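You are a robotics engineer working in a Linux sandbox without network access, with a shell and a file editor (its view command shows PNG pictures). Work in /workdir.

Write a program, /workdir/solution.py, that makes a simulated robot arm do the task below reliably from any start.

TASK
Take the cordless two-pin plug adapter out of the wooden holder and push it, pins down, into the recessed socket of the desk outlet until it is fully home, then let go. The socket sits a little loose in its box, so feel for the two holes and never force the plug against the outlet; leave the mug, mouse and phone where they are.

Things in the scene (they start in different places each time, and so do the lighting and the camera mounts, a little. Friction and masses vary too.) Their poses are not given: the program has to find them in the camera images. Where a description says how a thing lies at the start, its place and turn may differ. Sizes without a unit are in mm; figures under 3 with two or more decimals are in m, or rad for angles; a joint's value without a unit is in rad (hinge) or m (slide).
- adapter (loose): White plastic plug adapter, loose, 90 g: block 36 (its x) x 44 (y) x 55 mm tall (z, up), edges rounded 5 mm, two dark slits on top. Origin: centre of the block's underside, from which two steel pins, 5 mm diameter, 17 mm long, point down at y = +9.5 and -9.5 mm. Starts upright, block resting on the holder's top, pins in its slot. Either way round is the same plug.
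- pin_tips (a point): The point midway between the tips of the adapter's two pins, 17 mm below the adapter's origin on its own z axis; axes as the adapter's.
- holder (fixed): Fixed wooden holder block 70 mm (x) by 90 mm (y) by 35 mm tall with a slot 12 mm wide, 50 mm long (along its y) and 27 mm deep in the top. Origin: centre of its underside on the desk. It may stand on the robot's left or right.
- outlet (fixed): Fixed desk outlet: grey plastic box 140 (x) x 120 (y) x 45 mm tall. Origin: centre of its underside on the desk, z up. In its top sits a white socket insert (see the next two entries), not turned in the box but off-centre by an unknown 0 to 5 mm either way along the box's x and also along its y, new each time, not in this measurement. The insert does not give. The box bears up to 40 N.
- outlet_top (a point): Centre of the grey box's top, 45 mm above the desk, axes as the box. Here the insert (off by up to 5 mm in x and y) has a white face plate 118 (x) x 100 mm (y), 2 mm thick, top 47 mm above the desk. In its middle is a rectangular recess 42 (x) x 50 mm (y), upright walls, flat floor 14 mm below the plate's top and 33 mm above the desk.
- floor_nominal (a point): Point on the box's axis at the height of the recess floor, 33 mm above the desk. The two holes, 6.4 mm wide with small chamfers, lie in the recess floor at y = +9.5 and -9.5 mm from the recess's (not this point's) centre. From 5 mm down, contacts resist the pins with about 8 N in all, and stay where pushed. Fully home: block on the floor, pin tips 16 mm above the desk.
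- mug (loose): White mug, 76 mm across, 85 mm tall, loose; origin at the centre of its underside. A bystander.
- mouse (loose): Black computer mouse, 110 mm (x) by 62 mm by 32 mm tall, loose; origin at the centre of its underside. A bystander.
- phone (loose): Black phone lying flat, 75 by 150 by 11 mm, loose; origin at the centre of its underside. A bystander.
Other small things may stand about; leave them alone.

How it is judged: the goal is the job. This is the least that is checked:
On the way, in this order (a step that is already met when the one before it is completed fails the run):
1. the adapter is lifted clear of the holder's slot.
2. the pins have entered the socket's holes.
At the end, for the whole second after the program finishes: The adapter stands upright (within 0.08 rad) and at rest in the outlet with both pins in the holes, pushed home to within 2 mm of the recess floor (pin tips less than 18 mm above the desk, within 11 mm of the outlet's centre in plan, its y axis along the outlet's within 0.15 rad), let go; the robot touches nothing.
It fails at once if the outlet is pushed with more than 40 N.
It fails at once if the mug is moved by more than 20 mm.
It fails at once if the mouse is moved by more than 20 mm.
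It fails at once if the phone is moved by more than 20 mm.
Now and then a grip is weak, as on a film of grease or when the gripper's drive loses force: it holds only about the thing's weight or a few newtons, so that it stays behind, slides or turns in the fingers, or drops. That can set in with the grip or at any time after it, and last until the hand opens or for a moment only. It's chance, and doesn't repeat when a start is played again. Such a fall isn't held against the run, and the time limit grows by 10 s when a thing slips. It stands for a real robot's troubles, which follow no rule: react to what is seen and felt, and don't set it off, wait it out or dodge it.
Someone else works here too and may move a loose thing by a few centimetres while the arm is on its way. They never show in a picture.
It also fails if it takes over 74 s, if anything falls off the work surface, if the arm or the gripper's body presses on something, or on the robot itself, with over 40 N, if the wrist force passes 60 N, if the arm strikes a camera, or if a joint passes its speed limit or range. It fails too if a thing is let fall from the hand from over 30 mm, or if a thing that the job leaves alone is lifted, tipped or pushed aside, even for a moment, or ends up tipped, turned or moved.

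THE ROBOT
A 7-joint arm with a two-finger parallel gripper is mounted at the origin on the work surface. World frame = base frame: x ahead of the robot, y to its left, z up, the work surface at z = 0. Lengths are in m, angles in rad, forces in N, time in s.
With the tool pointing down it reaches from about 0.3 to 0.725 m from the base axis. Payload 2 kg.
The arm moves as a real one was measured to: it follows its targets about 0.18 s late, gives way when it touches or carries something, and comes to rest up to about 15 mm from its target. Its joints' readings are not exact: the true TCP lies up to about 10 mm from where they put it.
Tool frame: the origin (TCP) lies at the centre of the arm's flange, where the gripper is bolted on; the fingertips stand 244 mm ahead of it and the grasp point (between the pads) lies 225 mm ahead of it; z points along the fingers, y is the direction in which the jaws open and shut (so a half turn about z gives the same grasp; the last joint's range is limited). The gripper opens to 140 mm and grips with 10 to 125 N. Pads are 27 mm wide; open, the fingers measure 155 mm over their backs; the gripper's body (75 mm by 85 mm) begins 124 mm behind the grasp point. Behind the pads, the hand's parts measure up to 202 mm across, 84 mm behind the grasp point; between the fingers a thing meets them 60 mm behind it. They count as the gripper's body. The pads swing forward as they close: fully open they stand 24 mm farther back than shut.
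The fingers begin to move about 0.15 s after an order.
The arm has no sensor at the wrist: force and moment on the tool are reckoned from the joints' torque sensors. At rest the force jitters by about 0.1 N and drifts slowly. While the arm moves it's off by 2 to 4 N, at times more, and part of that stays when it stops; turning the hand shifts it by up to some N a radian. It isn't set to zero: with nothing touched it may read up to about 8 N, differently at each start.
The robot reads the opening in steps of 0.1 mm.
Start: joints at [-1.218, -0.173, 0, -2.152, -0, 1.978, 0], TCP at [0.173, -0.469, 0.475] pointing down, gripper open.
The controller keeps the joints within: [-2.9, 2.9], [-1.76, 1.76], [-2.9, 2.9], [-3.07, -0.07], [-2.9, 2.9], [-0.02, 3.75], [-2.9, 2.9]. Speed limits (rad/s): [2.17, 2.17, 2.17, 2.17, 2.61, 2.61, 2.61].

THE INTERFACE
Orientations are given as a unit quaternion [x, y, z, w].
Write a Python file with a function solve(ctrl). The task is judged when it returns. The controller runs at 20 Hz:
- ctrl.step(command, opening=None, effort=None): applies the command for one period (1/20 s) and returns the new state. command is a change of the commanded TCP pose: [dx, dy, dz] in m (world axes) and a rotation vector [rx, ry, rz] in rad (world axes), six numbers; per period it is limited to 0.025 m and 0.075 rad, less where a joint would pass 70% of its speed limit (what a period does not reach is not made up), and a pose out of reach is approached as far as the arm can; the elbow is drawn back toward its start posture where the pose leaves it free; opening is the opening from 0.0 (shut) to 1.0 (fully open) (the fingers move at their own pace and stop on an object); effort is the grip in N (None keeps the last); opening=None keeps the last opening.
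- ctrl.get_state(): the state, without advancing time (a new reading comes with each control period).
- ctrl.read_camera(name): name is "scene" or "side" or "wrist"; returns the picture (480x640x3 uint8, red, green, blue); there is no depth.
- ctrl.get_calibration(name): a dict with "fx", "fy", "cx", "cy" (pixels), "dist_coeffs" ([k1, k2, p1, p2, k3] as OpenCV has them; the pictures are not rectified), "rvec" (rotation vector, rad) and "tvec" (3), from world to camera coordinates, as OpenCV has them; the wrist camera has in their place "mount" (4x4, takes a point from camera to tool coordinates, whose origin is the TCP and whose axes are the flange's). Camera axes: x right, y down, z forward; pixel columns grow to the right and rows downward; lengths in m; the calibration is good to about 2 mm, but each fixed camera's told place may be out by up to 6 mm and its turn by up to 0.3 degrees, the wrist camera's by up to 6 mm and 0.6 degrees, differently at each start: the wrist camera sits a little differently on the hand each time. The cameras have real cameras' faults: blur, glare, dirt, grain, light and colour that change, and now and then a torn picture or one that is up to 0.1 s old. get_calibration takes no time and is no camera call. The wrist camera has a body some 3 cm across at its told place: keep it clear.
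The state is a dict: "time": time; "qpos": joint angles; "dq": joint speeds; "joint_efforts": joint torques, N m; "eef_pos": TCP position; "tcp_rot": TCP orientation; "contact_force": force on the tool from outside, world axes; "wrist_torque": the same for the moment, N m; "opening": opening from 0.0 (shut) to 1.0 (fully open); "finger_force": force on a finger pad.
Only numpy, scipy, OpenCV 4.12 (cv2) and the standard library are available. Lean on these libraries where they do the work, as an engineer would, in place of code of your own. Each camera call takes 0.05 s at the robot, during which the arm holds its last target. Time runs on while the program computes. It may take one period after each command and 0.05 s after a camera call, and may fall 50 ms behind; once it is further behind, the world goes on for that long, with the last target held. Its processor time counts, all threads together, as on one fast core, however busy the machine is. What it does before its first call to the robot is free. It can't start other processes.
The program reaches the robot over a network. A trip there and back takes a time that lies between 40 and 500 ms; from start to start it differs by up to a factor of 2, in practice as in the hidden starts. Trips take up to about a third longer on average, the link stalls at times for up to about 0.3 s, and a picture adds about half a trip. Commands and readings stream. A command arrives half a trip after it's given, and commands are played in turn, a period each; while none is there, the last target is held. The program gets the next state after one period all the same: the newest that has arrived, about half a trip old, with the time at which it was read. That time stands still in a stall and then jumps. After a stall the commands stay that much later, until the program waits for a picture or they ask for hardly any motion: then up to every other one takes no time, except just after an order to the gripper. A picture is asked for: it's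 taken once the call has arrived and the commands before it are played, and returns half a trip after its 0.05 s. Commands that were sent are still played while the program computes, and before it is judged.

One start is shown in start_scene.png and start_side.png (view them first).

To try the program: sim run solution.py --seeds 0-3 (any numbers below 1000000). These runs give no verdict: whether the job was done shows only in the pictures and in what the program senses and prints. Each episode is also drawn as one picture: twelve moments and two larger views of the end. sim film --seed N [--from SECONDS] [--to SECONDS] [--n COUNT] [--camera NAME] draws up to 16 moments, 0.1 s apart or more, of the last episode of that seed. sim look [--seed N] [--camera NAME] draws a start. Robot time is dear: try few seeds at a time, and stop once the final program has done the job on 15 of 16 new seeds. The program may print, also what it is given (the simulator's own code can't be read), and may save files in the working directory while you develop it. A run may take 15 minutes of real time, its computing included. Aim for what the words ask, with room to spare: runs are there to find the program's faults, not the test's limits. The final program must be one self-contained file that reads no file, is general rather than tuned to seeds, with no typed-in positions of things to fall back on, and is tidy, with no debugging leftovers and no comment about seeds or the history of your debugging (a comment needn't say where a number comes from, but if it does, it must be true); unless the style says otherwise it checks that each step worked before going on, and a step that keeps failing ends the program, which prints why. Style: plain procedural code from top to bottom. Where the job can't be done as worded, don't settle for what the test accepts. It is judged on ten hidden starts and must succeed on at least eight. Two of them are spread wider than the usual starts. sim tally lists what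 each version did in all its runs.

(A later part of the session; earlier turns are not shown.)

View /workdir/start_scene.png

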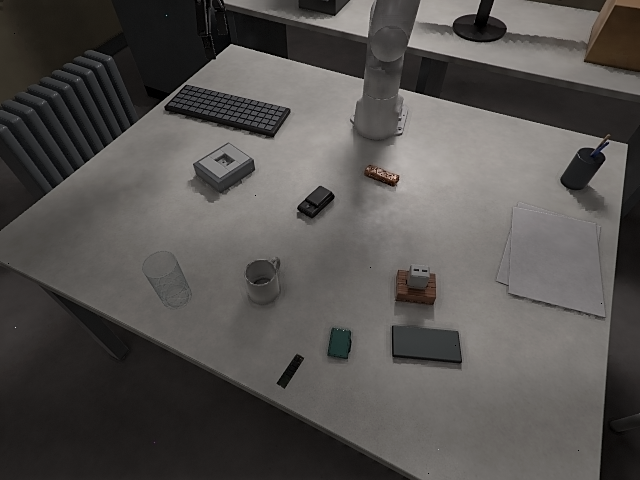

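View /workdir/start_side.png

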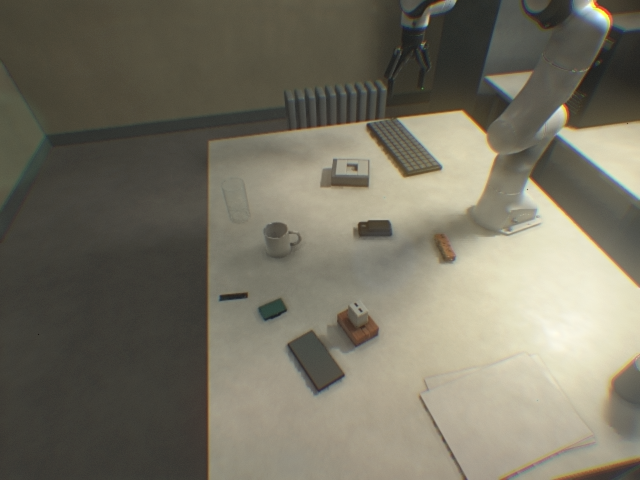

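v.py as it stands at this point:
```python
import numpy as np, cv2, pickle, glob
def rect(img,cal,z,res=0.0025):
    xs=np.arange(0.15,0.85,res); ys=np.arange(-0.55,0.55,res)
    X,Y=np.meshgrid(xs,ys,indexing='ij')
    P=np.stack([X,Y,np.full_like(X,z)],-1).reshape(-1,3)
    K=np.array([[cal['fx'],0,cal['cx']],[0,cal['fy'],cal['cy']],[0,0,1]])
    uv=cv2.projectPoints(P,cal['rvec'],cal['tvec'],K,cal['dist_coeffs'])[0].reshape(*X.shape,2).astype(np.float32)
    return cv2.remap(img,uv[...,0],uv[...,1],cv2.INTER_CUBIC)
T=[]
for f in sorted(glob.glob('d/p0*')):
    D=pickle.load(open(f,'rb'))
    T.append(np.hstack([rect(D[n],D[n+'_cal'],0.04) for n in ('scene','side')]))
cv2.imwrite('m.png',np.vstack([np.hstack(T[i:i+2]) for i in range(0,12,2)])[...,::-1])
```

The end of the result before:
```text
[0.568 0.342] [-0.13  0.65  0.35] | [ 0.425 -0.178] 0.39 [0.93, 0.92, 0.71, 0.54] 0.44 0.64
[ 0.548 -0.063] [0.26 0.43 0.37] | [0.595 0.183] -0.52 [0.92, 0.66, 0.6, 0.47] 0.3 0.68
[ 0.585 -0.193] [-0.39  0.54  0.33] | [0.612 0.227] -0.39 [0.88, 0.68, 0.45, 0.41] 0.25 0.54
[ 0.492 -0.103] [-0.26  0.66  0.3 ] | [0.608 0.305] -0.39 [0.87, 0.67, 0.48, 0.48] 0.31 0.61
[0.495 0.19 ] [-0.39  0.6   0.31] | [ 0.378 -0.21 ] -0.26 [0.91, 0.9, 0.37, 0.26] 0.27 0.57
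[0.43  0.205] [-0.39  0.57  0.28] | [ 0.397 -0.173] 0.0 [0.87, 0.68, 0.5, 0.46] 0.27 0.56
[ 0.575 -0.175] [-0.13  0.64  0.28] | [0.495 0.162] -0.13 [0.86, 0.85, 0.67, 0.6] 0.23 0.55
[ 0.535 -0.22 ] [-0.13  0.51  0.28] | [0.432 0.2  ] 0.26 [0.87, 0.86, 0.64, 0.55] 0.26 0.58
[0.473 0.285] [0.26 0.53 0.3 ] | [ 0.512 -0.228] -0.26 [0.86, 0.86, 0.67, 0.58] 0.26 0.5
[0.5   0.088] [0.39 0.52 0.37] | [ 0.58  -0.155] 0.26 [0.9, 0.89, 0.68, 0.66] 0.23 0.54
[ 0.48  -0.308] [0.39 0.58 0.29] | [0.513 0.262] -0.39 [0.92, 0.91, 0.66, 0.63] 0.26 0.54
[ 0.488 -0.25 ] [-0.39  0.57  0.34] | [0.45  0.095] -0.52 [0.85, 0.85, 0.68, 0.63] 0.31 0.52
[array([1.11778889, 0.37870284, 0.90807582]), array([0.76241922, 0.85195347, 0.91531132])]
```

```bash
cd /workdir; cat > probe1_tail.py <<'E'
import pickle,time
def solve(ctrl):
    LOG=[];PICS=[]
    cals={n:ctrl.get_calibration(n) for n in ('scene','side','wrist')}
    s=ctrl.get_state(); cp=s['eef_pos'].copy(); cR=Rot.from_quat(s['tcp_rot'])
    def step(d,**k):
        nonlocal cp,cR,s
        s=ctrl.step(d,**k); cp=cp+d[:3]; cR=Rot.from_rotvec(d[3:])*cR
        LOG.append((cp.copy(),cR.as_quat(),s))
    def wait(n,**k):
        for _ in range(n): step(np.zeros(6),**k)
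    def move(p,yaw,v=0.3,**k):
        R=Rot.from_euler('xz',[np.pi,yaw]); d=np.r_[p-cp,(R*cR.inv()).as_rotvec()]
        n=int(max(np.linalg.norm(d[:3])/v,np.linalg.norm(d[3:])/0.7,0.3)*1.5/0.05)
        u=np.linspace(0,1,n+1); u=3*u*u-2*u**3
        for a in np.diff(u): step(d*a,**k)
    def pic(tag,n='wrist'):
        im=ctrl.read_camera(n); PICS.append((tag,n,im,ctrl.get_state())); return im
    V=[fixed_view(pic('start',n),cals[n]) for n in ('scene','side')]
    o=find_outlet(V); h=find_holder(V)[0]
    move(np.r_[o[0],0.42],o[1]); wait(12); pic('o1')
    move(np.r_[o[0],0.33],o[1]); wait(12); pic('o2')
    for ax in range(3):
        for sg in (1,-1):
            for i in range(24):
                d=np.zeros(6); d[ax]=sg*0.0005; step(d)
            wait(6)
        pic('o3')
    move(np.r_[o[0],0.42],o[1])
    move(np.r_[h[1],0.42],h[2]); wait(12); pic('h1')
    move(np.r_[h[1],0.36],h[2],opening=0.6); wait(12); pic('h2')
    pickle.dump((cals,LOG,PICS,o,h),open(f'd/p1_{time.time():.3f}.pk','wb'))
E
(sed '/^if __name__/,$d' coarse.py; cat probe1_tail.py) > probe1.py; sim run probe1.py --seeds 0-1
cat > v.py <<'E'
import numpy as np, cv2, pickle, glob
from scipy.spatial.transform import Rotation as Rot
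T=[]
for f in sorted(glob.glob('d/p1*')):
    cals,LOG,PICS,o,h=pickle.load(open(f,'rb'))
    T.append(np.hstack([p[2] for p in PICS if p[0] in('o2','h1','h2')]))
    for i,(cp,cq,s) in enumerate(LOG):
        if i%4==0 and len(T)==1: print(round(s['time'],2),np.round(cp*1000,1),np.round((s['eef_pos']-cp)*1000,1),np.round(np.degrees((Rot.from_quat(s['tcp_rot'])*Rot.from_quat(cq).inv()).as_rotvec()),2),np.round(s['contact_force'],1))
cv2.imwrite('m.png',np.vstack(T)[...,::-1])
E
python3 v.py; python3 -c "import matplotlib"
```

View /workdir/m.png

```text
seed 0: ran (21.06 s, 0.53 s of it while the program computed)
  peaks (forces smoothed over 0.04 s; joint_speed as a share of its limit): {'wrist_N': 2.79, 'joint_speed': 0.42}
seed 1: ran (22.77 s, 0.37 s of it while the program computed)
  peaks (forces smoothed over 0.04 s; joint_speed as a share of its limit): {'wrist_N': 2.81, 'joint_speed': 0.31}
seed 0 drawn, picture: /workdir/pics/film_14_0.png
seed 1 drawn, picture: /workdir/pics/film_14_1.png
2 run
0.89 [ 173.1 -468.9  476. ] [-0.3 -0.3  0. ] [-0.   -0.   -0.06] [ 2.4  1.9 -4. ]
1.08 [ 179.5 -461.9  475. ] [-6.7 -7.3  1. ] [-0.   -0.   -1.51] [ 2.3  1.8 -4.2]
1.29 [ 193.5 -446.7  472.9] [-16.6 -21.    3.1] [-0.03  0.05 -4.21] [-0.1  1.5 -3.4]
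1.49 [ 214.1 -424.4  469.8] [-22.6 -35.9   4.3] [ 0.11  0.28 -6.95] [ 1.2  1.9 -4.7]
1.69 [ 239.9 -396.3  466. ] [-27.8 -46.5   4.9] [ 0.34  0.74 -9.01] [-0.7  1.6 -5. ]
1.88 [ 269.9 -363.8  461.5] [-34.9 -55.3   7. ] [  0.34   1.28 -10.89] [ 0.4  2.6 -5.4]
2.08 [ 303.  -327.9  456.5] [-37.2 -57.6   8.4] [  0.27   1.6  -11.69] [-0.6  2.5 -4.7]
2.28 [ 337.9 -290.   451.3] [-39.4 -59.3   8.9] [  0.12   1.6  -12.39] [ 0.1  4.6 -4.8]
2.48 [ 373.5 -251.3  446. ] [-40.6 -59.1   8.8] [ -0.08   1.53 -12.72] [-1.5  1.3 -6.3]
2.69 [ 408.7 -213.1  440.7] [-40.7 -54.4   9.5] [ -0.43   1.33 -12.37] [-3.3  0.9 -4.9]
2.88 [ 442.3 -176.6  435.7] [-45.2 -50.1  12.1] [ -0.99   0.93 -12.34] [-2.   1.7 -4.1]
3.08 [ 473.2 -143.1  431.1] [-48.6 -43.1   8.9] [ -1.34   0.61 -11.63] [-3.7  1.3 -5.1]
3.28 [ 500.2 -113.8  427.1] [-47.2 -36.9   6.8] [ -1.03   0.27 -10.65] [-4.   1.1 -5.3]
3.48 [522.2 -90.  423.8] [-41.7 -30.    6.1] [-0.23 -0.02 -9.36] [-4.3  0.8 -4.5]
3.68 [538.  -72.9 421.4] [-33.7 -21.9   4.8] [ 0.19 -0.03 -7.55] [-4.   0.5 -5. ]
3.88 [546.4 -63.7 420.2] [-24.  -12.6   3. ] [ 0.28  0.01 -5.42] [-4.5 -0.1 -5.3]
4.09 [547.5 -62.5 420. ] [-11.1   0.2   0.6] [ 0.37 -0.   -2.74] [-4.3  0.5 -5. ]
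4.28 [547.5 -62.5 420. ] [-5.9  3.9 -0.4] [ 0.46 -0.03 -1.83] [-3.8 -0.9 -5.5]
4.48 [547.5 -62.5 420. ] [-5.2  2.5 -0.2] [ 0.48 -0.08 -1.72] [-4.8 -0.7 -4.8]
4.86 [547.5 -62.5 408.6] [-5.1  2.4 11.3] [ 0.46 -0.1  -1.66] [-5.2 -1.3 -4.9]
5.08 [547.5 -62.5 353.3] [-4.2  2.4 63.6] [ 0.51  0.01 -1.6 ] [-5.3 -0.4 -2.5]
5.28 [547.5 -62.5 330. ] [ 0.6  0.8 51.6] [ 0.61 -0.09 -1.21] [-4.  -0.9 -4. ]
5.47 [547.5 -62.5 330. ] [ 2.6 -0.6  5.9] [ 0.97  0.66 -0.81] [-5.1  0.5 -6. ]
5.67 [547.5 -62.5 330. ] [ 3.9 -0.6 -4.7] [ 1.06  0.83 -0.75] [-4.3 -1.1 -4.1]
6.08 [548.  -62.5 330. ] [ 3.6  0.3 -3.3] [ 0.78  0.69 -0.64] [-4.3  0.  -5.2]
6.27 [550.  -62.5 330. ] [ 1.6  0.3 -3.4] [ 0.73  0.69 -0.65] [-4.1 -0.4 -5.9]
6.47 [552.  -62.5 330. ] [-0.3  0.3 -3.5] [ 0.65  0.67 -0.64] [-4.2  0.  -4.7]
6.67 [554.  -62.5 330. ] [-2.1  0.6 -3.5] [ 0.55  0.64 -0.61] [-4.4  0.3 -4.7]
6.87 [556.  -62.5 330. ] [-3.9  0.8 -3.5] [ 0.47  0.61 -0.59] [-5.5  1.1 -5.4]
7.08 [558.  -62.5 330. ] [-5.1  0.9 -2.4] [ 0.36  0.47 -0.57] [-5.4 -0.2 -4.8]
7.26 [559.5 -62.5 330. ] [-5.7  1.  -1.3] [ 0.28  0.33 -0.55] [-4.1  0.  -5.7]
7.47 [559.5 -62.5 330. ] [-4.8  1.1 -0.1] [ 0.18  0.17 -0.53] [-3.4 -1.9 -5.9]
7.67 [558.  -62.5 330. ] [-3.   1.1  0.2] [ 0.11  0.14 -0.53] [-3.2  0.  -5.3]
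7.87 [556.  -62.5 330. ] [-1.   1.   0.2] [ 0.05  0.15 -0.54] [-2.7  0.1 -5.1]
8.07 [554.  -62.5 330. ] [1.  0.8 0.1] [-0.01  0.16 -0.56] [-3.1  0.  -4.8]
8.27 [552.  -62.5 330. ] [3.  0.6 0. ] [-0.06  0.18 -0.58] [-4.  -0.2 -4.4]
8.46 [550.  -62.5 330. ] [ 4.9  0.4 -0. ] [-0.11  0.18 -0.6 ] [-4.2 -0.6 -3.9]
8.67 [548.  -62.5 330. ] [ 6.9  0.2 -0. ] [-0.16  0.19 -0.62] [-4.7 -0.6 -4.3]
8.88 [547.5 -62.5 330. ] [ 7.4 -0.  -0.1] [-0.2   0.2  -0.64] [-4.3 -0.2 -4.5]
9.27 [547.5 -62.  330. ] [ 7.3 -0.6 -0.3] [-0.27  0.23 -0.65] [-5.1 -1.1 -3.7]
9.45 [547.5 -60.  330. ] [ 7.3 -2.5 -0.3] [-0.28  0.23 -0.64] [-5.3 -1.3 -4.2]
9.67 [547.5 -58.  330. ] [ 7.4 -3.1 -0.3] [-0.3   0.25 -0.49] [-5.6 -2.7 -3.9]
9.87 [547.5 -56.  330. ] [ 7.5 -3.5 -0.5] [-0.31  0.26 -0.33] [-4.5 -1.8 -4.1]
10.07 [547.5 -54.  330. ] [ 7.6 -3.7 -0.6] [-0.33  0.28 -0.14] [-4.8 -1.6 -4.1]
10.28 [547.5 -52.  330. ] [ 7.7 -3.8 -0.7] [-0.34  0.3   0.05] [-3.8 -2.7 -4.7]
10.47 [547.5 -50.5 330. ] [ 7.8 -3.5 -0.8] [-0.36  0.31  0.23] [-3.8 -0.3 -4.8]
10.68 [547.5 -50.5 330. ] [ 7.9 -1.6 -1. ] [-0.38  0.33  0.43] [-4.1 -1.5 -4.2]
10.86 [547.5 -52.  330. ] [ 8.   0.6 -1. ] [-0.39  0.34  0.5 ] [-4.7 -1.  -3.1]
11.07 [547.5 -54.  330. ] [ 7.9  2.  -1. ] [-0.43  0.34  0.44] [-5.1 -1.  -4.9]
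11.27 [547.5 -56.  330. ] [ 7.7  2.2 -1. ] [-0.46  0.35  0.26] [-6.3 -1.1 -5.3]
11.46 [547.5 -58.  330. ] [ 7.5  2.4 -1. ] [-0.49  0.36  0.06] [-4.3 -0.9 -5.4]
11.66 [547.5 -60.  330. ] [ 7.4  2.5 -1.1] [-0.52  0.36 -0.12] [-4.7 -0.1 -4.3]
11.87 [547.5 -62.  330. ] [ 7.2  2.7 -1.1] [-0.55  0.37 -0.31] [-4.1 -0.3 -5.9]
12.07 [547.5 -62.5 330. ] [ 7.   1.5 -1.1] [-0.57  0.37 -0.49] [-3.5 -1.  -5.6]
12.45 [547.5 -62.5 330.5] [ 6.8 -0.2 -1.6] [-0.6   0.38 -0.66] [-5.4  0.6 -4.3]
12.66 [547.5 -62.5 332.5] [ 6.8 -0.  -3.6] [-0.6   0.38 -0.65] [-4.4  0.8 -4.1]
12.87 [547.5 -62.5 334.5] [ 6.8 -0.  -5.6] [-0.61  0.37 -0.65] [-4.5  0.5 -4.3]
13.05 [547.5 -62.5 336.5] [ 6.8 -0.  -6.7] [-0.63  0.29 -0.65] [-3.6 -0.5 -4.4]
13.25 [547.5 -62.5 338.5] [ 6.8 -0.  -6.8] [-0.66  0.09 -0.65] [-5.3 -1.3 -5.5]
13.46 [547.5 -62.5 340.5] [ 6.8 -0.  -6.8] [-0.7  -0.11 -0.65] [-6.8 -0.  -5. ]
13.66 [547.5 -62.5 342. ] [ 6.5  0.  -6.5] [-0.72 -0.16 -0.65] [-5.  -1.9 -5.5]
13.87 [547.5 -62.5 342. ] [ 6.1  0.  -4.7] [-0.73 -0.17 -0.66] [-4.9 -0.1 -4.3]
14.05 [547.5 -62.5 340.5] [ 6.   0.1 -2.6] [-0.74 -0.18 -0.65] [-5.6  0.4 -4.5]
14.27 [547.5 -62.5 338.5] [ 6.   0.1 -0.6] [-0.75 -0.18 -0.65] [-5.8  0.1 -4.4]
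14.46 [547.5 -62.5 336.5] [6.  0.  1.4] [-0.75 -0.18 -0.65] [-5.5 -0.1 -4.5]
14.67 [547.5 -62.5 334.5] [6.  0.1 3.4] [-0.75 -0.17 -0.65] [-5.3  0.2 -4.5]
14.86 [547.5 -62.5 332.5] [5.5 0.1 4.6] [-0.75 -0.08 -0.65] [-4.7 -0.9 -4.4]
15.06 [547.5 -62.5 330.5] [4.7 0.2 5.5] [-0.74  0.08 -0.65] [-4.8 -1.1 -4.3]
15.26 [547.5 -62.5 330. ] [3.9 0.3 4.8] [-0.72  0.23 -0.65] [-4.8 -1.6 -3.9]
15.68 [547.5 -62.5 333.9] [3.5 0.3 0.1] [-0.72  0.34 -0.65] [-4.5 -1.7 -4.9]
15.88 [547.5 -62.5 391.5] [  3.5   0.3 -57.4] [-0.72  0.32 -0.65] [-4.7 -1.2 -5.8]
16.07 [547.6 -61.8 420. ] [  4.1  -0.6 -62.6] [-0.8   0.33 -0.58] [-3.5 -0.7 -7.4]
16.27 [550.4 -47.3 420. ] [  0.2 -14.9 -10.4] [-1.06 -0.39  2.01] [-3.6 -0.6 -2.5]
16.4 [556.2 -17.8 420. ] [ -8.1 -41.5   3.6] [-1.1 -0.7  7.5] [-5.4 -2.  -4.5]
16.68 [563.8  21.6 420. ] [-13.6 -58.1   0.7] [-0.91 -0.34 11.38] [-4.2 -2.5 -4.6]
16.88 [572.3  65.6 420. ] [-18.5 -70.3  -0.4] [-0.84 -0.34 13.8 ] [-3.8 -2.1 -4.3]
17.07 [580.7 108.9 420. ] [-20.4 -72.4   0.1] [-0.69 -0.67 14.86] [-3.1  0.9 -3. ]
17.27 [588.  146.3 420. ] [-20.2 -65.    0.1] [-0.36 -0.8  13.81] [-1.8  0.3 -3.6]
17.48 [593.1 172.6 420. ] [-17.9 -50.3  -0. ] [ 0.07 -0.77 11.01] [-3.5  1.4 -5.5]
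17.67 [595.  182.5 420. ] [-13.4 -28.3  -0.4] [ 0.43 -0.64  6.74] [-3.3  2.2 -4. ]
17.87 [595.  182.5 420. ] [-8.3 -7.1 -1. ] [ 0.66 -0.45  2.64] [-2.4  1.6 -5.2]
18.08 [595.  182.5 420. ] [-5.4 -1.2 -1.4] [ 0.73 -0.31  1.18] [-1.1  3.  -3.6]
18.27 [595.  182.5 420. ] [-4.3 -2.8 -1. ] [ 0.66 -0.31  0.86] [-2.2  1.6 -5.2]
18.72 [595.  182.5 390. ] [-4.2 -2.7 29.2] [ 0.52 -0.34  0.83] [-2.6  1.2 -4.3]
18.93 [595.  182.5 360. ] [-2.4 -2.3 49.7] [0.4  0.15 0.79] [-1.5  2.1 -2.4]
19.12 [595.  182.5 360. ] [ 2.  -1.2 15.3] [0.45 0.62 0.74] [-2.4  3.4 -4.7]
19.31 [595.  182.5 360. ] [ 4.2 -0.7 -3.3] [0.37 1.06 0.71] [-3.2  2.3 -6.5]
19.52 [595.  182.5 360. ] [ 4.3 -0.3 -2.9] [0.33 0.9  0.73] [-1.9  2.4 -4.4]
Traceback (most recent call last):
  File "<string>", line 1, in <module>
    import matplotlib
ModuleNotFoundError: No module named 'matplotlib'
```

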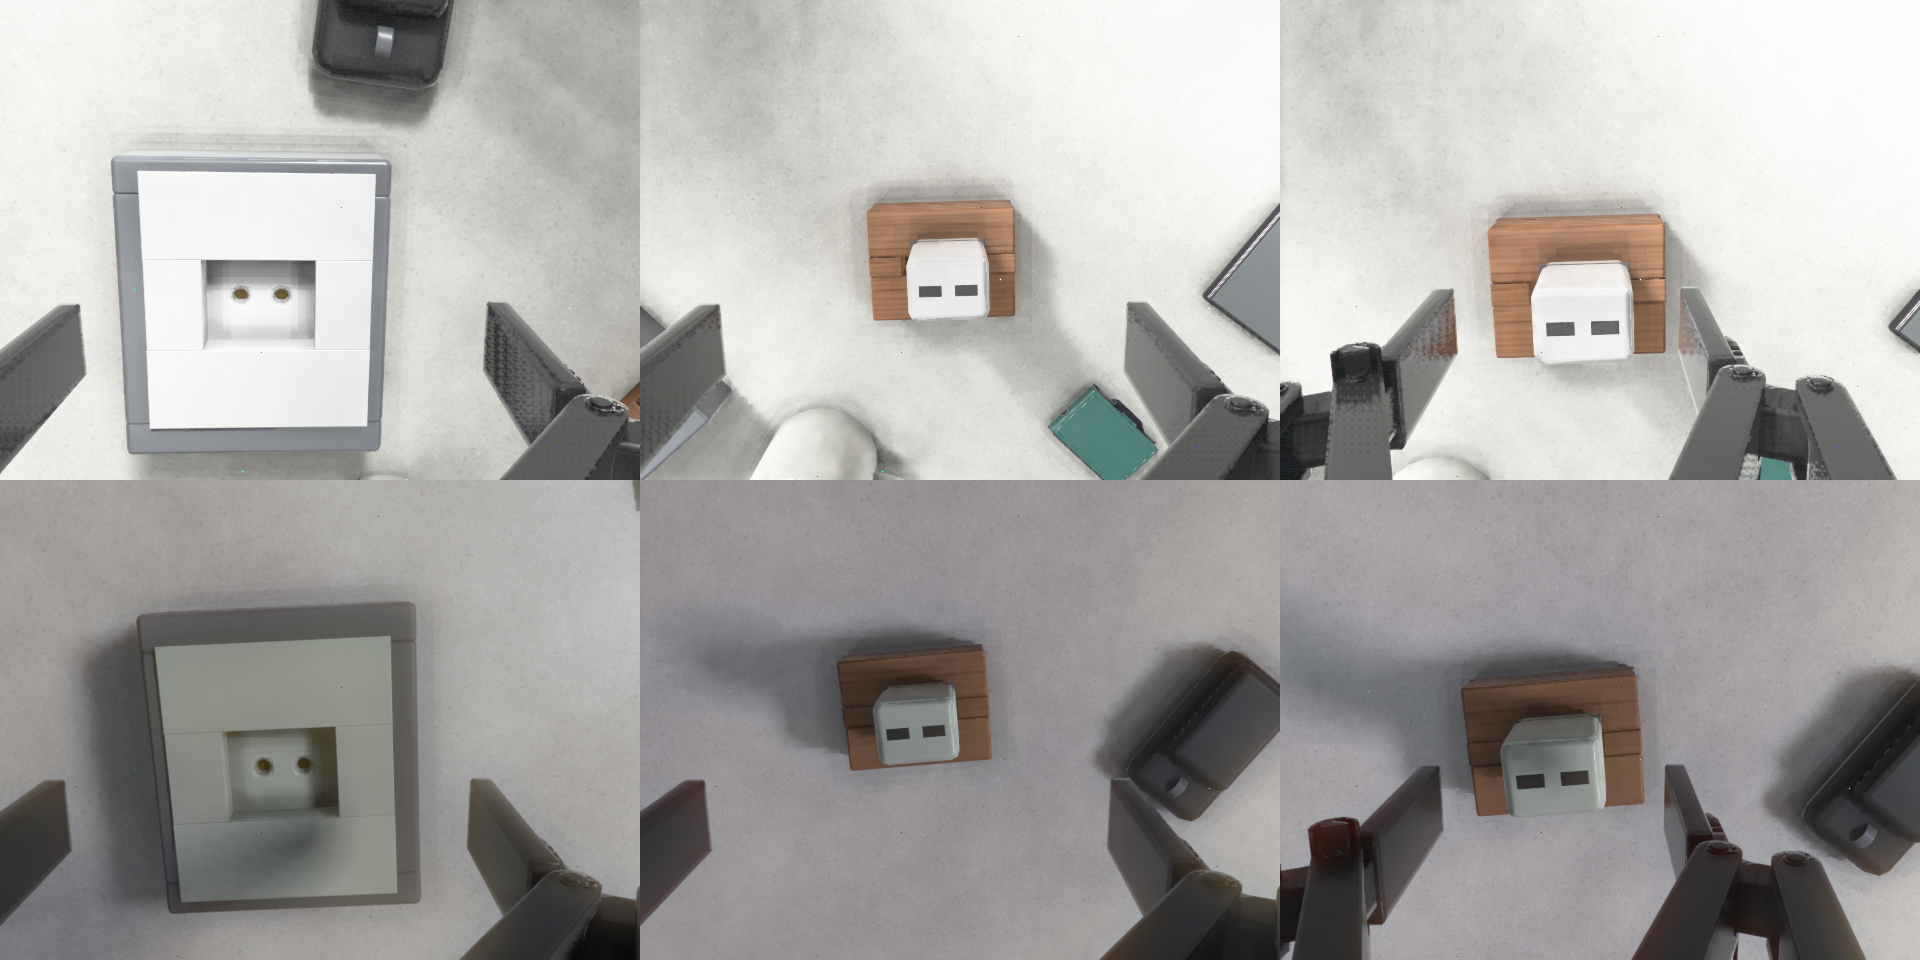

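```bash
cd /workdir; cat > v.py <<'E'
import numpy as np, cv2, pickle, glob
from scipy.spatial.transform import Rotation as Rot
DH=[(0,.333,0),(0,0,-1),(0,.316,1),(.0825,0,1),(-.0825,.384,-1),(0,0,1),(.088,.107,1)]
def fk(q):
    T=np.eye(4);ax=[];o=[]
    for (a,d,al),t in zip(DH,q):
        A=np.eye(4);A[:3,:3]=Rot.from_euler('XZ',[al*np.pi/2,t]).as_matrix();A[:3,3]=Rot.from_euler('x',al*np.pi/2).apply([a,0,d])
        T=T@A;ax.append(T[:3,2]);o.append(T[:3,3])
    ax=np.array(ax);o=np.array(o)
    return T,np.vstack([np.cross(ax,T[:3,3]-o).T,ax.T])
if __name__=='__main__':
  T=[]
  for f,cs in zip(sorted(glob.glob('d/p1*')),([(260,305),(305,315)],[(280,295),(275,290)])):
    cals,LOG,PICS,o,h=pickle.load(open(f,'rb'))
    T.append(np.hstack([cv2.resize(cv2.getRectSubPix(p[2],(160,140),c),None,fx=5,fy=5,interpolation=cv2.INTER_CUBIC) for p,c in zip([p for p in PICS if p[0] in('o2','h2')],cs)]))
    s=LOG[100][2];F,J=fk(s['qpos']);print(F[:3,3]-s['eef_pos'],(Rot.from_matrix(F[:3,:3]).inv()*Rot.from_quat(s['tcp_rot'])).as_rotvec())
    for i,(cp,cq,s) in enumerate(LOG[85:300]):
        F,J=fk(s['qpos']); e=np.r_[cp-s['eef_pos'],(Rot.from_quat(cq)*Rot.from_quat(s['tcp_rot']).inv()).as_rotvec()]
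        if i%5==0: print(round(s['time'],2),np.round(np.linalg.pinv(J)@e*1000,1),np.round((s['qpos']-LOG[100][2]['qpos'])*1000,1))
  cv2.imwrite('m.png',np.vstack(T)[...,::-1])
E
python3 v.py
```

View /workdir/m.png

```text
[-4.08880743e-07  4.37673510e-07 -3.39947240e-05] [2.03656536e-15 7.62194127e-16 1.32679241e-17]
5.33 [  2.5  45.9  -1.6 -47.  -28.9  93.4  -0.4] [-58.2 -67.9  57.9  23.2  10.7 -79.6  -0. ]
5.58 [  2.1 -20.2  -1.  -18.5 -17.9  16.2   0. ] [-38.7   2.7  37.    0.   -0.   -2.9  -0. ]
5.83 [  0.6 -18.9  -1.6 -18.5 -14.7  13.6  -2.2] [-20.3   0.8  20.3   0.   -0.   -0.2  -0. ]
6.27 [  0.6 -11.8  -1.2  -9.3 -12.6  10.9  -3.2] [0. 0. 0. 0. 0. 0. 0.]
6.52 [  0.8  -5.4  -1.   -0.2 -11.8   7.3  -3.4] [ 12.1  -0.  -12.    0.   -0.    1.1   0. ]
6.78 [  0.7   1.   -0.9   8.9 -10.4   3.7  -3.8] [ 25.7  -0.  -25.1   0.   -0.    2.2   0. ]
7.02 [ 0.7  7.4 -0.7 15.8 -9.2  1.1 -4.2] [ 37.8   0.  -36.9   2.3   0.    2.3  -0. ]
7.26 [ 0.5 12.6 -0.6 19.4 -7.7 -0.9 -4.9] [ 49.2   0.  -47.9   6.   -0.    2.3   0. ]
7.52 [-0.1 12.4 -0.5 16.  -5.3 -0.8 -6.6] [ 60.4   0.  -58.7   9.5  -0.    2.3  -0. ]
7.76 [-1.1  5.5 -0.3  6.3 -2.3  1.7 -9.2] [ 69.4   0.  -67.9   9.9  -0.    2.3  -0. ]
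8.02 [ -1.7  -1.3   0.1  -2.8   0.3   4.3 -11.5] [ 77.8   0.  -76.8   9.9   0.    2.3   0. ]
8.27 [ -2.3  -8.1   0.4 -12.    2.7   6.9 -13.6] [ 85.1   0.  -84.6   9.9  -0.    2.3   0. ]
8.52 [ -2.8 -14.9   0.7 -21.2   4.7   9.5 -15.5] [ 91.6   0.  -91.7   9.9  -0.    2.3   0. ]
8.77 [ -3.2 -20.3   1.  -28.6   6.4  11.5 -17.1] [ 97.5   0.  -98.1   9.9  -0.    2.3   0. ]
9.02 [ -3.1 -20.3   1.3 -28.4   7.4  11.6 -17.8] [ 102.9    0.  -103.9    9.7   -0.     2.3   -0. ]
9.45 [ -0.8 -21.1   3.2 -29.3   8.2  11.8 -13.9] [ 109.3    0.  -110.2    9.6   -0.     2.3    0. ]
9.72 [  0.1 -21.8   3.6 -30.1   8.6  12.1  -9.7] [ 114.6   -0.  -112.3    9.4   -0.     2.3    0. ]
9.97 [  0.7 -22.5   3.7 -30.7   9.1  12.4  -5.5] [ 120.8    0.  -114.7    9.1   -0.     2.3    0. ]
10.22 [  1.1 -23.2   3.5 -31.2   9.6  12.6  -1.4] [ 127.5    0.  -117.2    8.7   -0.     2.3    0. ]
10.47 [  1.1 -23.7   3.2 -31.6  10.1  12.8   1.9] [ 133.7    0.  -119.5    8.4    0.     2.3    0. ]
10.72 [ -1.  -23.7   1.4 -31.3  10.9  12.8   1.4] [ 139.8   -0.  -121.7    8.1   -0.     2.3   -0. ]
10.97 [ -4.  -23.2  -0.6 -30.4  11.9  12.6  -3.7] [ 143.9   -0.  -125.3    8.    -0.     2.3    0. ]
11.22 [ -5.1 -22.6  -0.9 -29.5  12.7  12.4  -8.8] [ 145.4   -0.  -130.     8.1   -0.     2.3    0. ]
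11.46 [ -5.7 -21.9  -0.6 -28.6  13.4  12.2 -13.8] [ 145.6   -0.  -134.5    8.1   -0.     2.3   -0. ]
11.72 [ -6.3 -21.2  -0.3 -27.6  14.   12.  -18.8] [ 145.7    0.  -138.8    8.1   -0.     2.3    0. ]
11.97 [ -6.4 -20.6   0.2 -26.7  14.6  11.8 -22.8] [ 145.7   -0.  -142.8    8.    -0.     2.3    0. ]
12.22 [ -4.6 -20.6   2.1 -26.7  14.9  11.8 -23.1] [ 145.7    0.  -146.7    8.    -0.     2.3    0. ]
12.66 [ -4.4 -24.5   2.4 -24.7  15.4   5.9 -23.4] [ 146.5    0.  -147.9    8.    -0.     2.3    0. ]
12.91 [ -4.4 -28.1   2.5 -22.7  15.8   0.  -23.7] [ 147.4   -0.2 -148.9    8.    -0.     2.3    0. ]
13.16 [ -4.4 -28.8   2.5 -20.5  16.3  -5.9 -24.1] [ 148.5   -3.4 -150.     8.    -0.     2.3    0. ]
13.41 [ -4.4 -28.1   2.4 -18.3  16.8 -11.9 -24.5] [ 149.5   -7.9 -151.     8.1   -0.     2.3    0. ]
13.66 [ -4.3 -26.7   2.4 -16.5  17.1 -14.1 -24.7] [ 150.4  -12.2 -151.9    8.    -0.    -0.3    0. ]
13.9 [ -4.2 -22.3   2.3 -16.4  17.2 -10.1 -24.8] [ 151.2  -16.6 -152.7    8.    -0.    -4.4    0. ]
14.16 [ -4.2 -17.8   2.2 -18.5  17.1  -3.5 -24.7] [ 152.   -17.4 -153.5    8.    -0.    -5.1    0. ]
14.4 [ -4.2 -14.1   2.2 -20.7  17.    2.4 -24.5] [ 152.7  -17.4 -154.2    8.    -0.    -5.1    0. ]
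14.67 [ -4.2 -10.3   2.1 -22.8  16.9   8.3 -24.4] [ 153.4  -17.4 -154.9    7.9   -0.    -5.1    0. ]
14.9 [ -4.2  -6.5   2.1 -22.6  16.7  14.3 -24.2] [ 154.   -17.4 -155.5    5.6   -0.    -5.1   -0. ]
15.15 [ -4.2  -3.4   2.1 -20.9  16.6  19.  -24.2] [ 154.5  -17.4 -156.1    2.2    0.    -5.1    0. ]
15.39 [ -4.2  -3.7   2.1 -18.4  16.6  19.  -24.2] [ 155.   -17.1 -156.6   -0.2    0.    -5.1    0. ]
15.88 [  -4.6  -97.     3.2   34.3   22.1 -126.7  -29.3] [ 155.5  -17.2 -157.1   -0.5   -0.    -5.1    0. ]
16.12 [  -0.3  -74.7    3.4   37.6   22.6 -109.2  -16.6] [ 155.7  -65.8 -157.3   40.4   -0.   -93.3    0. ]
16.38 [ 24.   11.6  22.6  11.2  18.  -16.1 116.6] [ 159.5 -137.9 -157.3   84.6    1.  -191.5    0.4]
16.62 [ 50.3  27.4  46.1  33.1  13.3 -18.1 269.3] [ 188.5 -136.2 -152.9   84.6    3.9 -195.1   76.8]
[ 2.75482811e-07  5.68649764e-08 -3.39988364e-05] [ 1.60364343e-15 -1.07051412e-15  5.62843229e-16]
4.91 [ 50.6 105.4  -5.1 133.9 -64.6 -56.   40. ] [-1.608e+02 -8.650e+01  1.334e+02 -1.320e+02  1.060e+01  4.040e+01
 -1.000e-01]
5.16 [ 27.2  50.8  -7.6  73.5 -36.7 -37.3  23.5] [-86.1 -23.6  85.2 -45.9   0.   13.7  -0. ]
5.41 [ 11.9  21.9  -4.7  37.1 -17.2 -24.5  11. ] [-35.7  -0.7  40.   -8.4  -0.    2.1  -0. ]
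5.66 [  5.5  16.4   0.1  28.6  -1.8 -20.9   1.5] [0. 0. 0. 0. 0. 0. 0.]
6.07 [ -0.8  41.7  -1.8 -48.6  -0.6  82.2   1.6] [ 42.6   0.3 -47.    4.4   2.2  -0.   -0. ]
6.32 [ -0.7  45.3  -3.9 -71.7  -7.  115.6   5.4] [ 70.3  39.  -81.4 -24.    3.2  62.3  -0. ]
6.58 [ -3.6 -21.3   4.7 -23.2   5.2  18.4  -3.3] [  99.2  111.  -119.5  -61.     3.2  157.5   -0. ]
6.83 [ -7.  -20.5   6.9 -23.3  11.4  14.5  -9.9] [ 120.1  108.1 -142.   -61.     8.   162.5   -0. ]
7.22 [ -9.4 -12.7   7.2 -15.4  12.3  12.6 -19.9] [ 144.9  103.  -169.2  -61.    20.5  162.5   -0. ]
7.47 [ -9.7  -7.6   8.2  -5.4  12.3   9.1 -26.3] [ 158.   102.9 -186.4  -61.    28.1  162.8   -0.5]
7.72 [ -9.4  -2.2   8.3   4.7  12.3   4.7 -28.5] [ 172.8  102.6 -205.4  -61.    37.3  164.1   -6.2]
7.97 [ -8.9   3.1   8.3  12.9  12.4   1.2 -29. ] [ 186.3  102.5 -223.3  -59.    46.1  164.4  -13.3]
8.22 [ -8.6   8.6   8.2  18.8  12.5  -2.1 -29.2] [ 198.6  102.5 -239.6  -54.6   54.1  164.4  -20.1]
8.47 [ -7.6   7.8   8.9  15.   12.9  -1.8 -27.6] [ 209.4  102.5 -254.   -50.8   61.4  164.4  -26.3]
8.72 [ -7.    2.    9.5   5.6  13.2   1.6 -25.9] [ 219.8  102.5 -266.   -49.9   68.   164.4  -30.4]
8.97 [ -7.3  -5.1   9.6  -4.8  13.3   5.7 -25.3] [ 230.1  102.5 -276.1  -49.9   73.8  164.4  -32.5]
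9.22 [ -7.9 -12.1   9.7 -15.3  13.5   9.8 -25.3] [ 239.9  102.5 -285.   -49.9   78.9  164.4  -33.6]
9.47 [ -8.3 -19.    9.7 -25.7  13.6  13.8 -25.1] [ 248.6  102.5 -293.   -49.9   83.5  164.4  -34.6]
9.72 [ -8.6 -25.8   9.8 -36.1  13.7  17.8 -24.9] [ 256.7  102.5 -300.1  -49.9   87.5  164.4  -35.2]
9.97 [ -9.8 -25.8   9.3 -36.2  13.9  18.  -26.7] [ 264.1  102.2 -306.6  -49.9   91.1  164.4  -35.6]
10.36 [ -7.6 -22.4   9.8 -31.2  13.5  16.2 -24.3] [ 270.8  101.8 -314.3  -49.9   94.9  164.4  -37.7]
10.61 [ -6.4 -18.6   9.8 -24.9  13.1  13.9 -22.3] [ 276.4  101.8 -318.1  -49.9   97.2  164.3  -37.7]
10.86 [ -6.1 -14.8   9.2 -18.5  13.   11.6 -20.6] [ 283.7  101.8 -322.5  -49.9   99.7  164.4  -37.7]
11.11 [ -5.5 -10.9   8.9 -12.2  12.8   9.2 -18.8] [ 290.2  101.8 -326.6  -49.9  102.   164.4  -37.7]
11.36 [ -4.8  -7.    8.6  -5.8  12.7   6.9 -17. ] [ 296.4  101.8 -330.3  -49.9  104.2  164.4  -37.7]
11.61 [ -6.7  -7.1   7.6  -5.8  13.1   7.  -18.4] [ 302.1  101.8 -333.8  -49.9  106.2  164.3  -37.7]
11.86 [ -9.1 -10.4   7.2 -11.   13.7   9.  -22.2] [ 305.4  101.8 -337.5  -49.9  107.8  164.4  -37.7]
12.11 [-10.4 -14.5   7.8 -17.4  14.1  11.4 -26.5] [ 306.3  101.8 -341.3  -49.9  109.2  164.4  -37.7]
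12.36 [-11.2 -18.6   8.5 -23.8  14.4  13.9 -29.8] [ 306.3  101.8 -344.9  -49.9  110.5  164.4  -38.5]
12.6 [-11.7 -22.6   8.6 -30.1  14.6  16.3 -30.7] [ 306.3  101.8 -348.3  -49.9  112.1  164.4  -41.8]
12.86 [-11.9 -26.3   8.7 -36.4  14.9  18.7 -30.9] [ 306.3  101.5 -351.9  -49.9  113.8  164.4  -45.9]
13.11 [ -9.9 -25.8   9.4 -36.3  14.7  18.6 -28.1] [ 306.3  100.9 -354.9  -49.9  115.2  164.4  -49.5]
13.51 [ -9.3 -28.    9.3 -34.7  14.4  14.5 -27.4] [ 306.2  100.8 -355.5  -49.9  116.1  164.3  -50.7]
13.76 [ -9.2 -28.4   9.4 -32.4  14.5   9.4 -27.4] [ 306.8   98.2 -356.2  -49.9  116.6  164.3  -51.1]
14.01 [ -9.1 -27.4   9.3 -30.1  14.7   4.2 -27.6] [ 307.8   94.4 -357.3  -49.9  117.3  164.4  -51.5]
14.26 [ -9.1 -26.9   9.3 -27.8  14.9  -1.  -27.8] [ 308.8   91.  -358.4  -49.9  118.   164.4  -51.8]
14.51 [ -9.1 -26.4   9.3 -25.4  15.1  -6.2 -27.9] [ 309.6   87.6 -359.4  -49.9  118.5  164.3  -52.2]
14.76 [ -9.  -23.    9.2 -25.3  15.1  -4.  -27.9] [ 310.4   84.2 -360.3  -49.9  119.   162.1  -52.5]
15.0 [ -8.9 -20.1   9.2 -27.2  15.    0.7 -27.8] [ 311.    83.6 -361.1  -49.9  119.4  161.5  -52.7]
15.26 [ -8.9 -17.3   9.1 -29.5  14.8   5.9 -27.6] [ 311.7   83.6 -361.9  -49.9  119.8  161.5  -53. ]
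15.51 [ -8.8 -14.4   9.  -29.9  14.7  11.  -27.5] [ 312.3   83.6 -362.6  -51.8  120.1  161.5  -53.1]
15.75 [ -8.8 -11.6   9.  -28.6  14.5  16.2 -27.4] [ 312.8   83.6 -363.2  -55.3  120.4  161.5  -53.3]
16.01 [ -8.7  -8.6   8.9 -27.4  14.4  21.3 -27.2] [ 313.2   83.6 -363.7  -58.7  120.6  161.5  -53.4]
```

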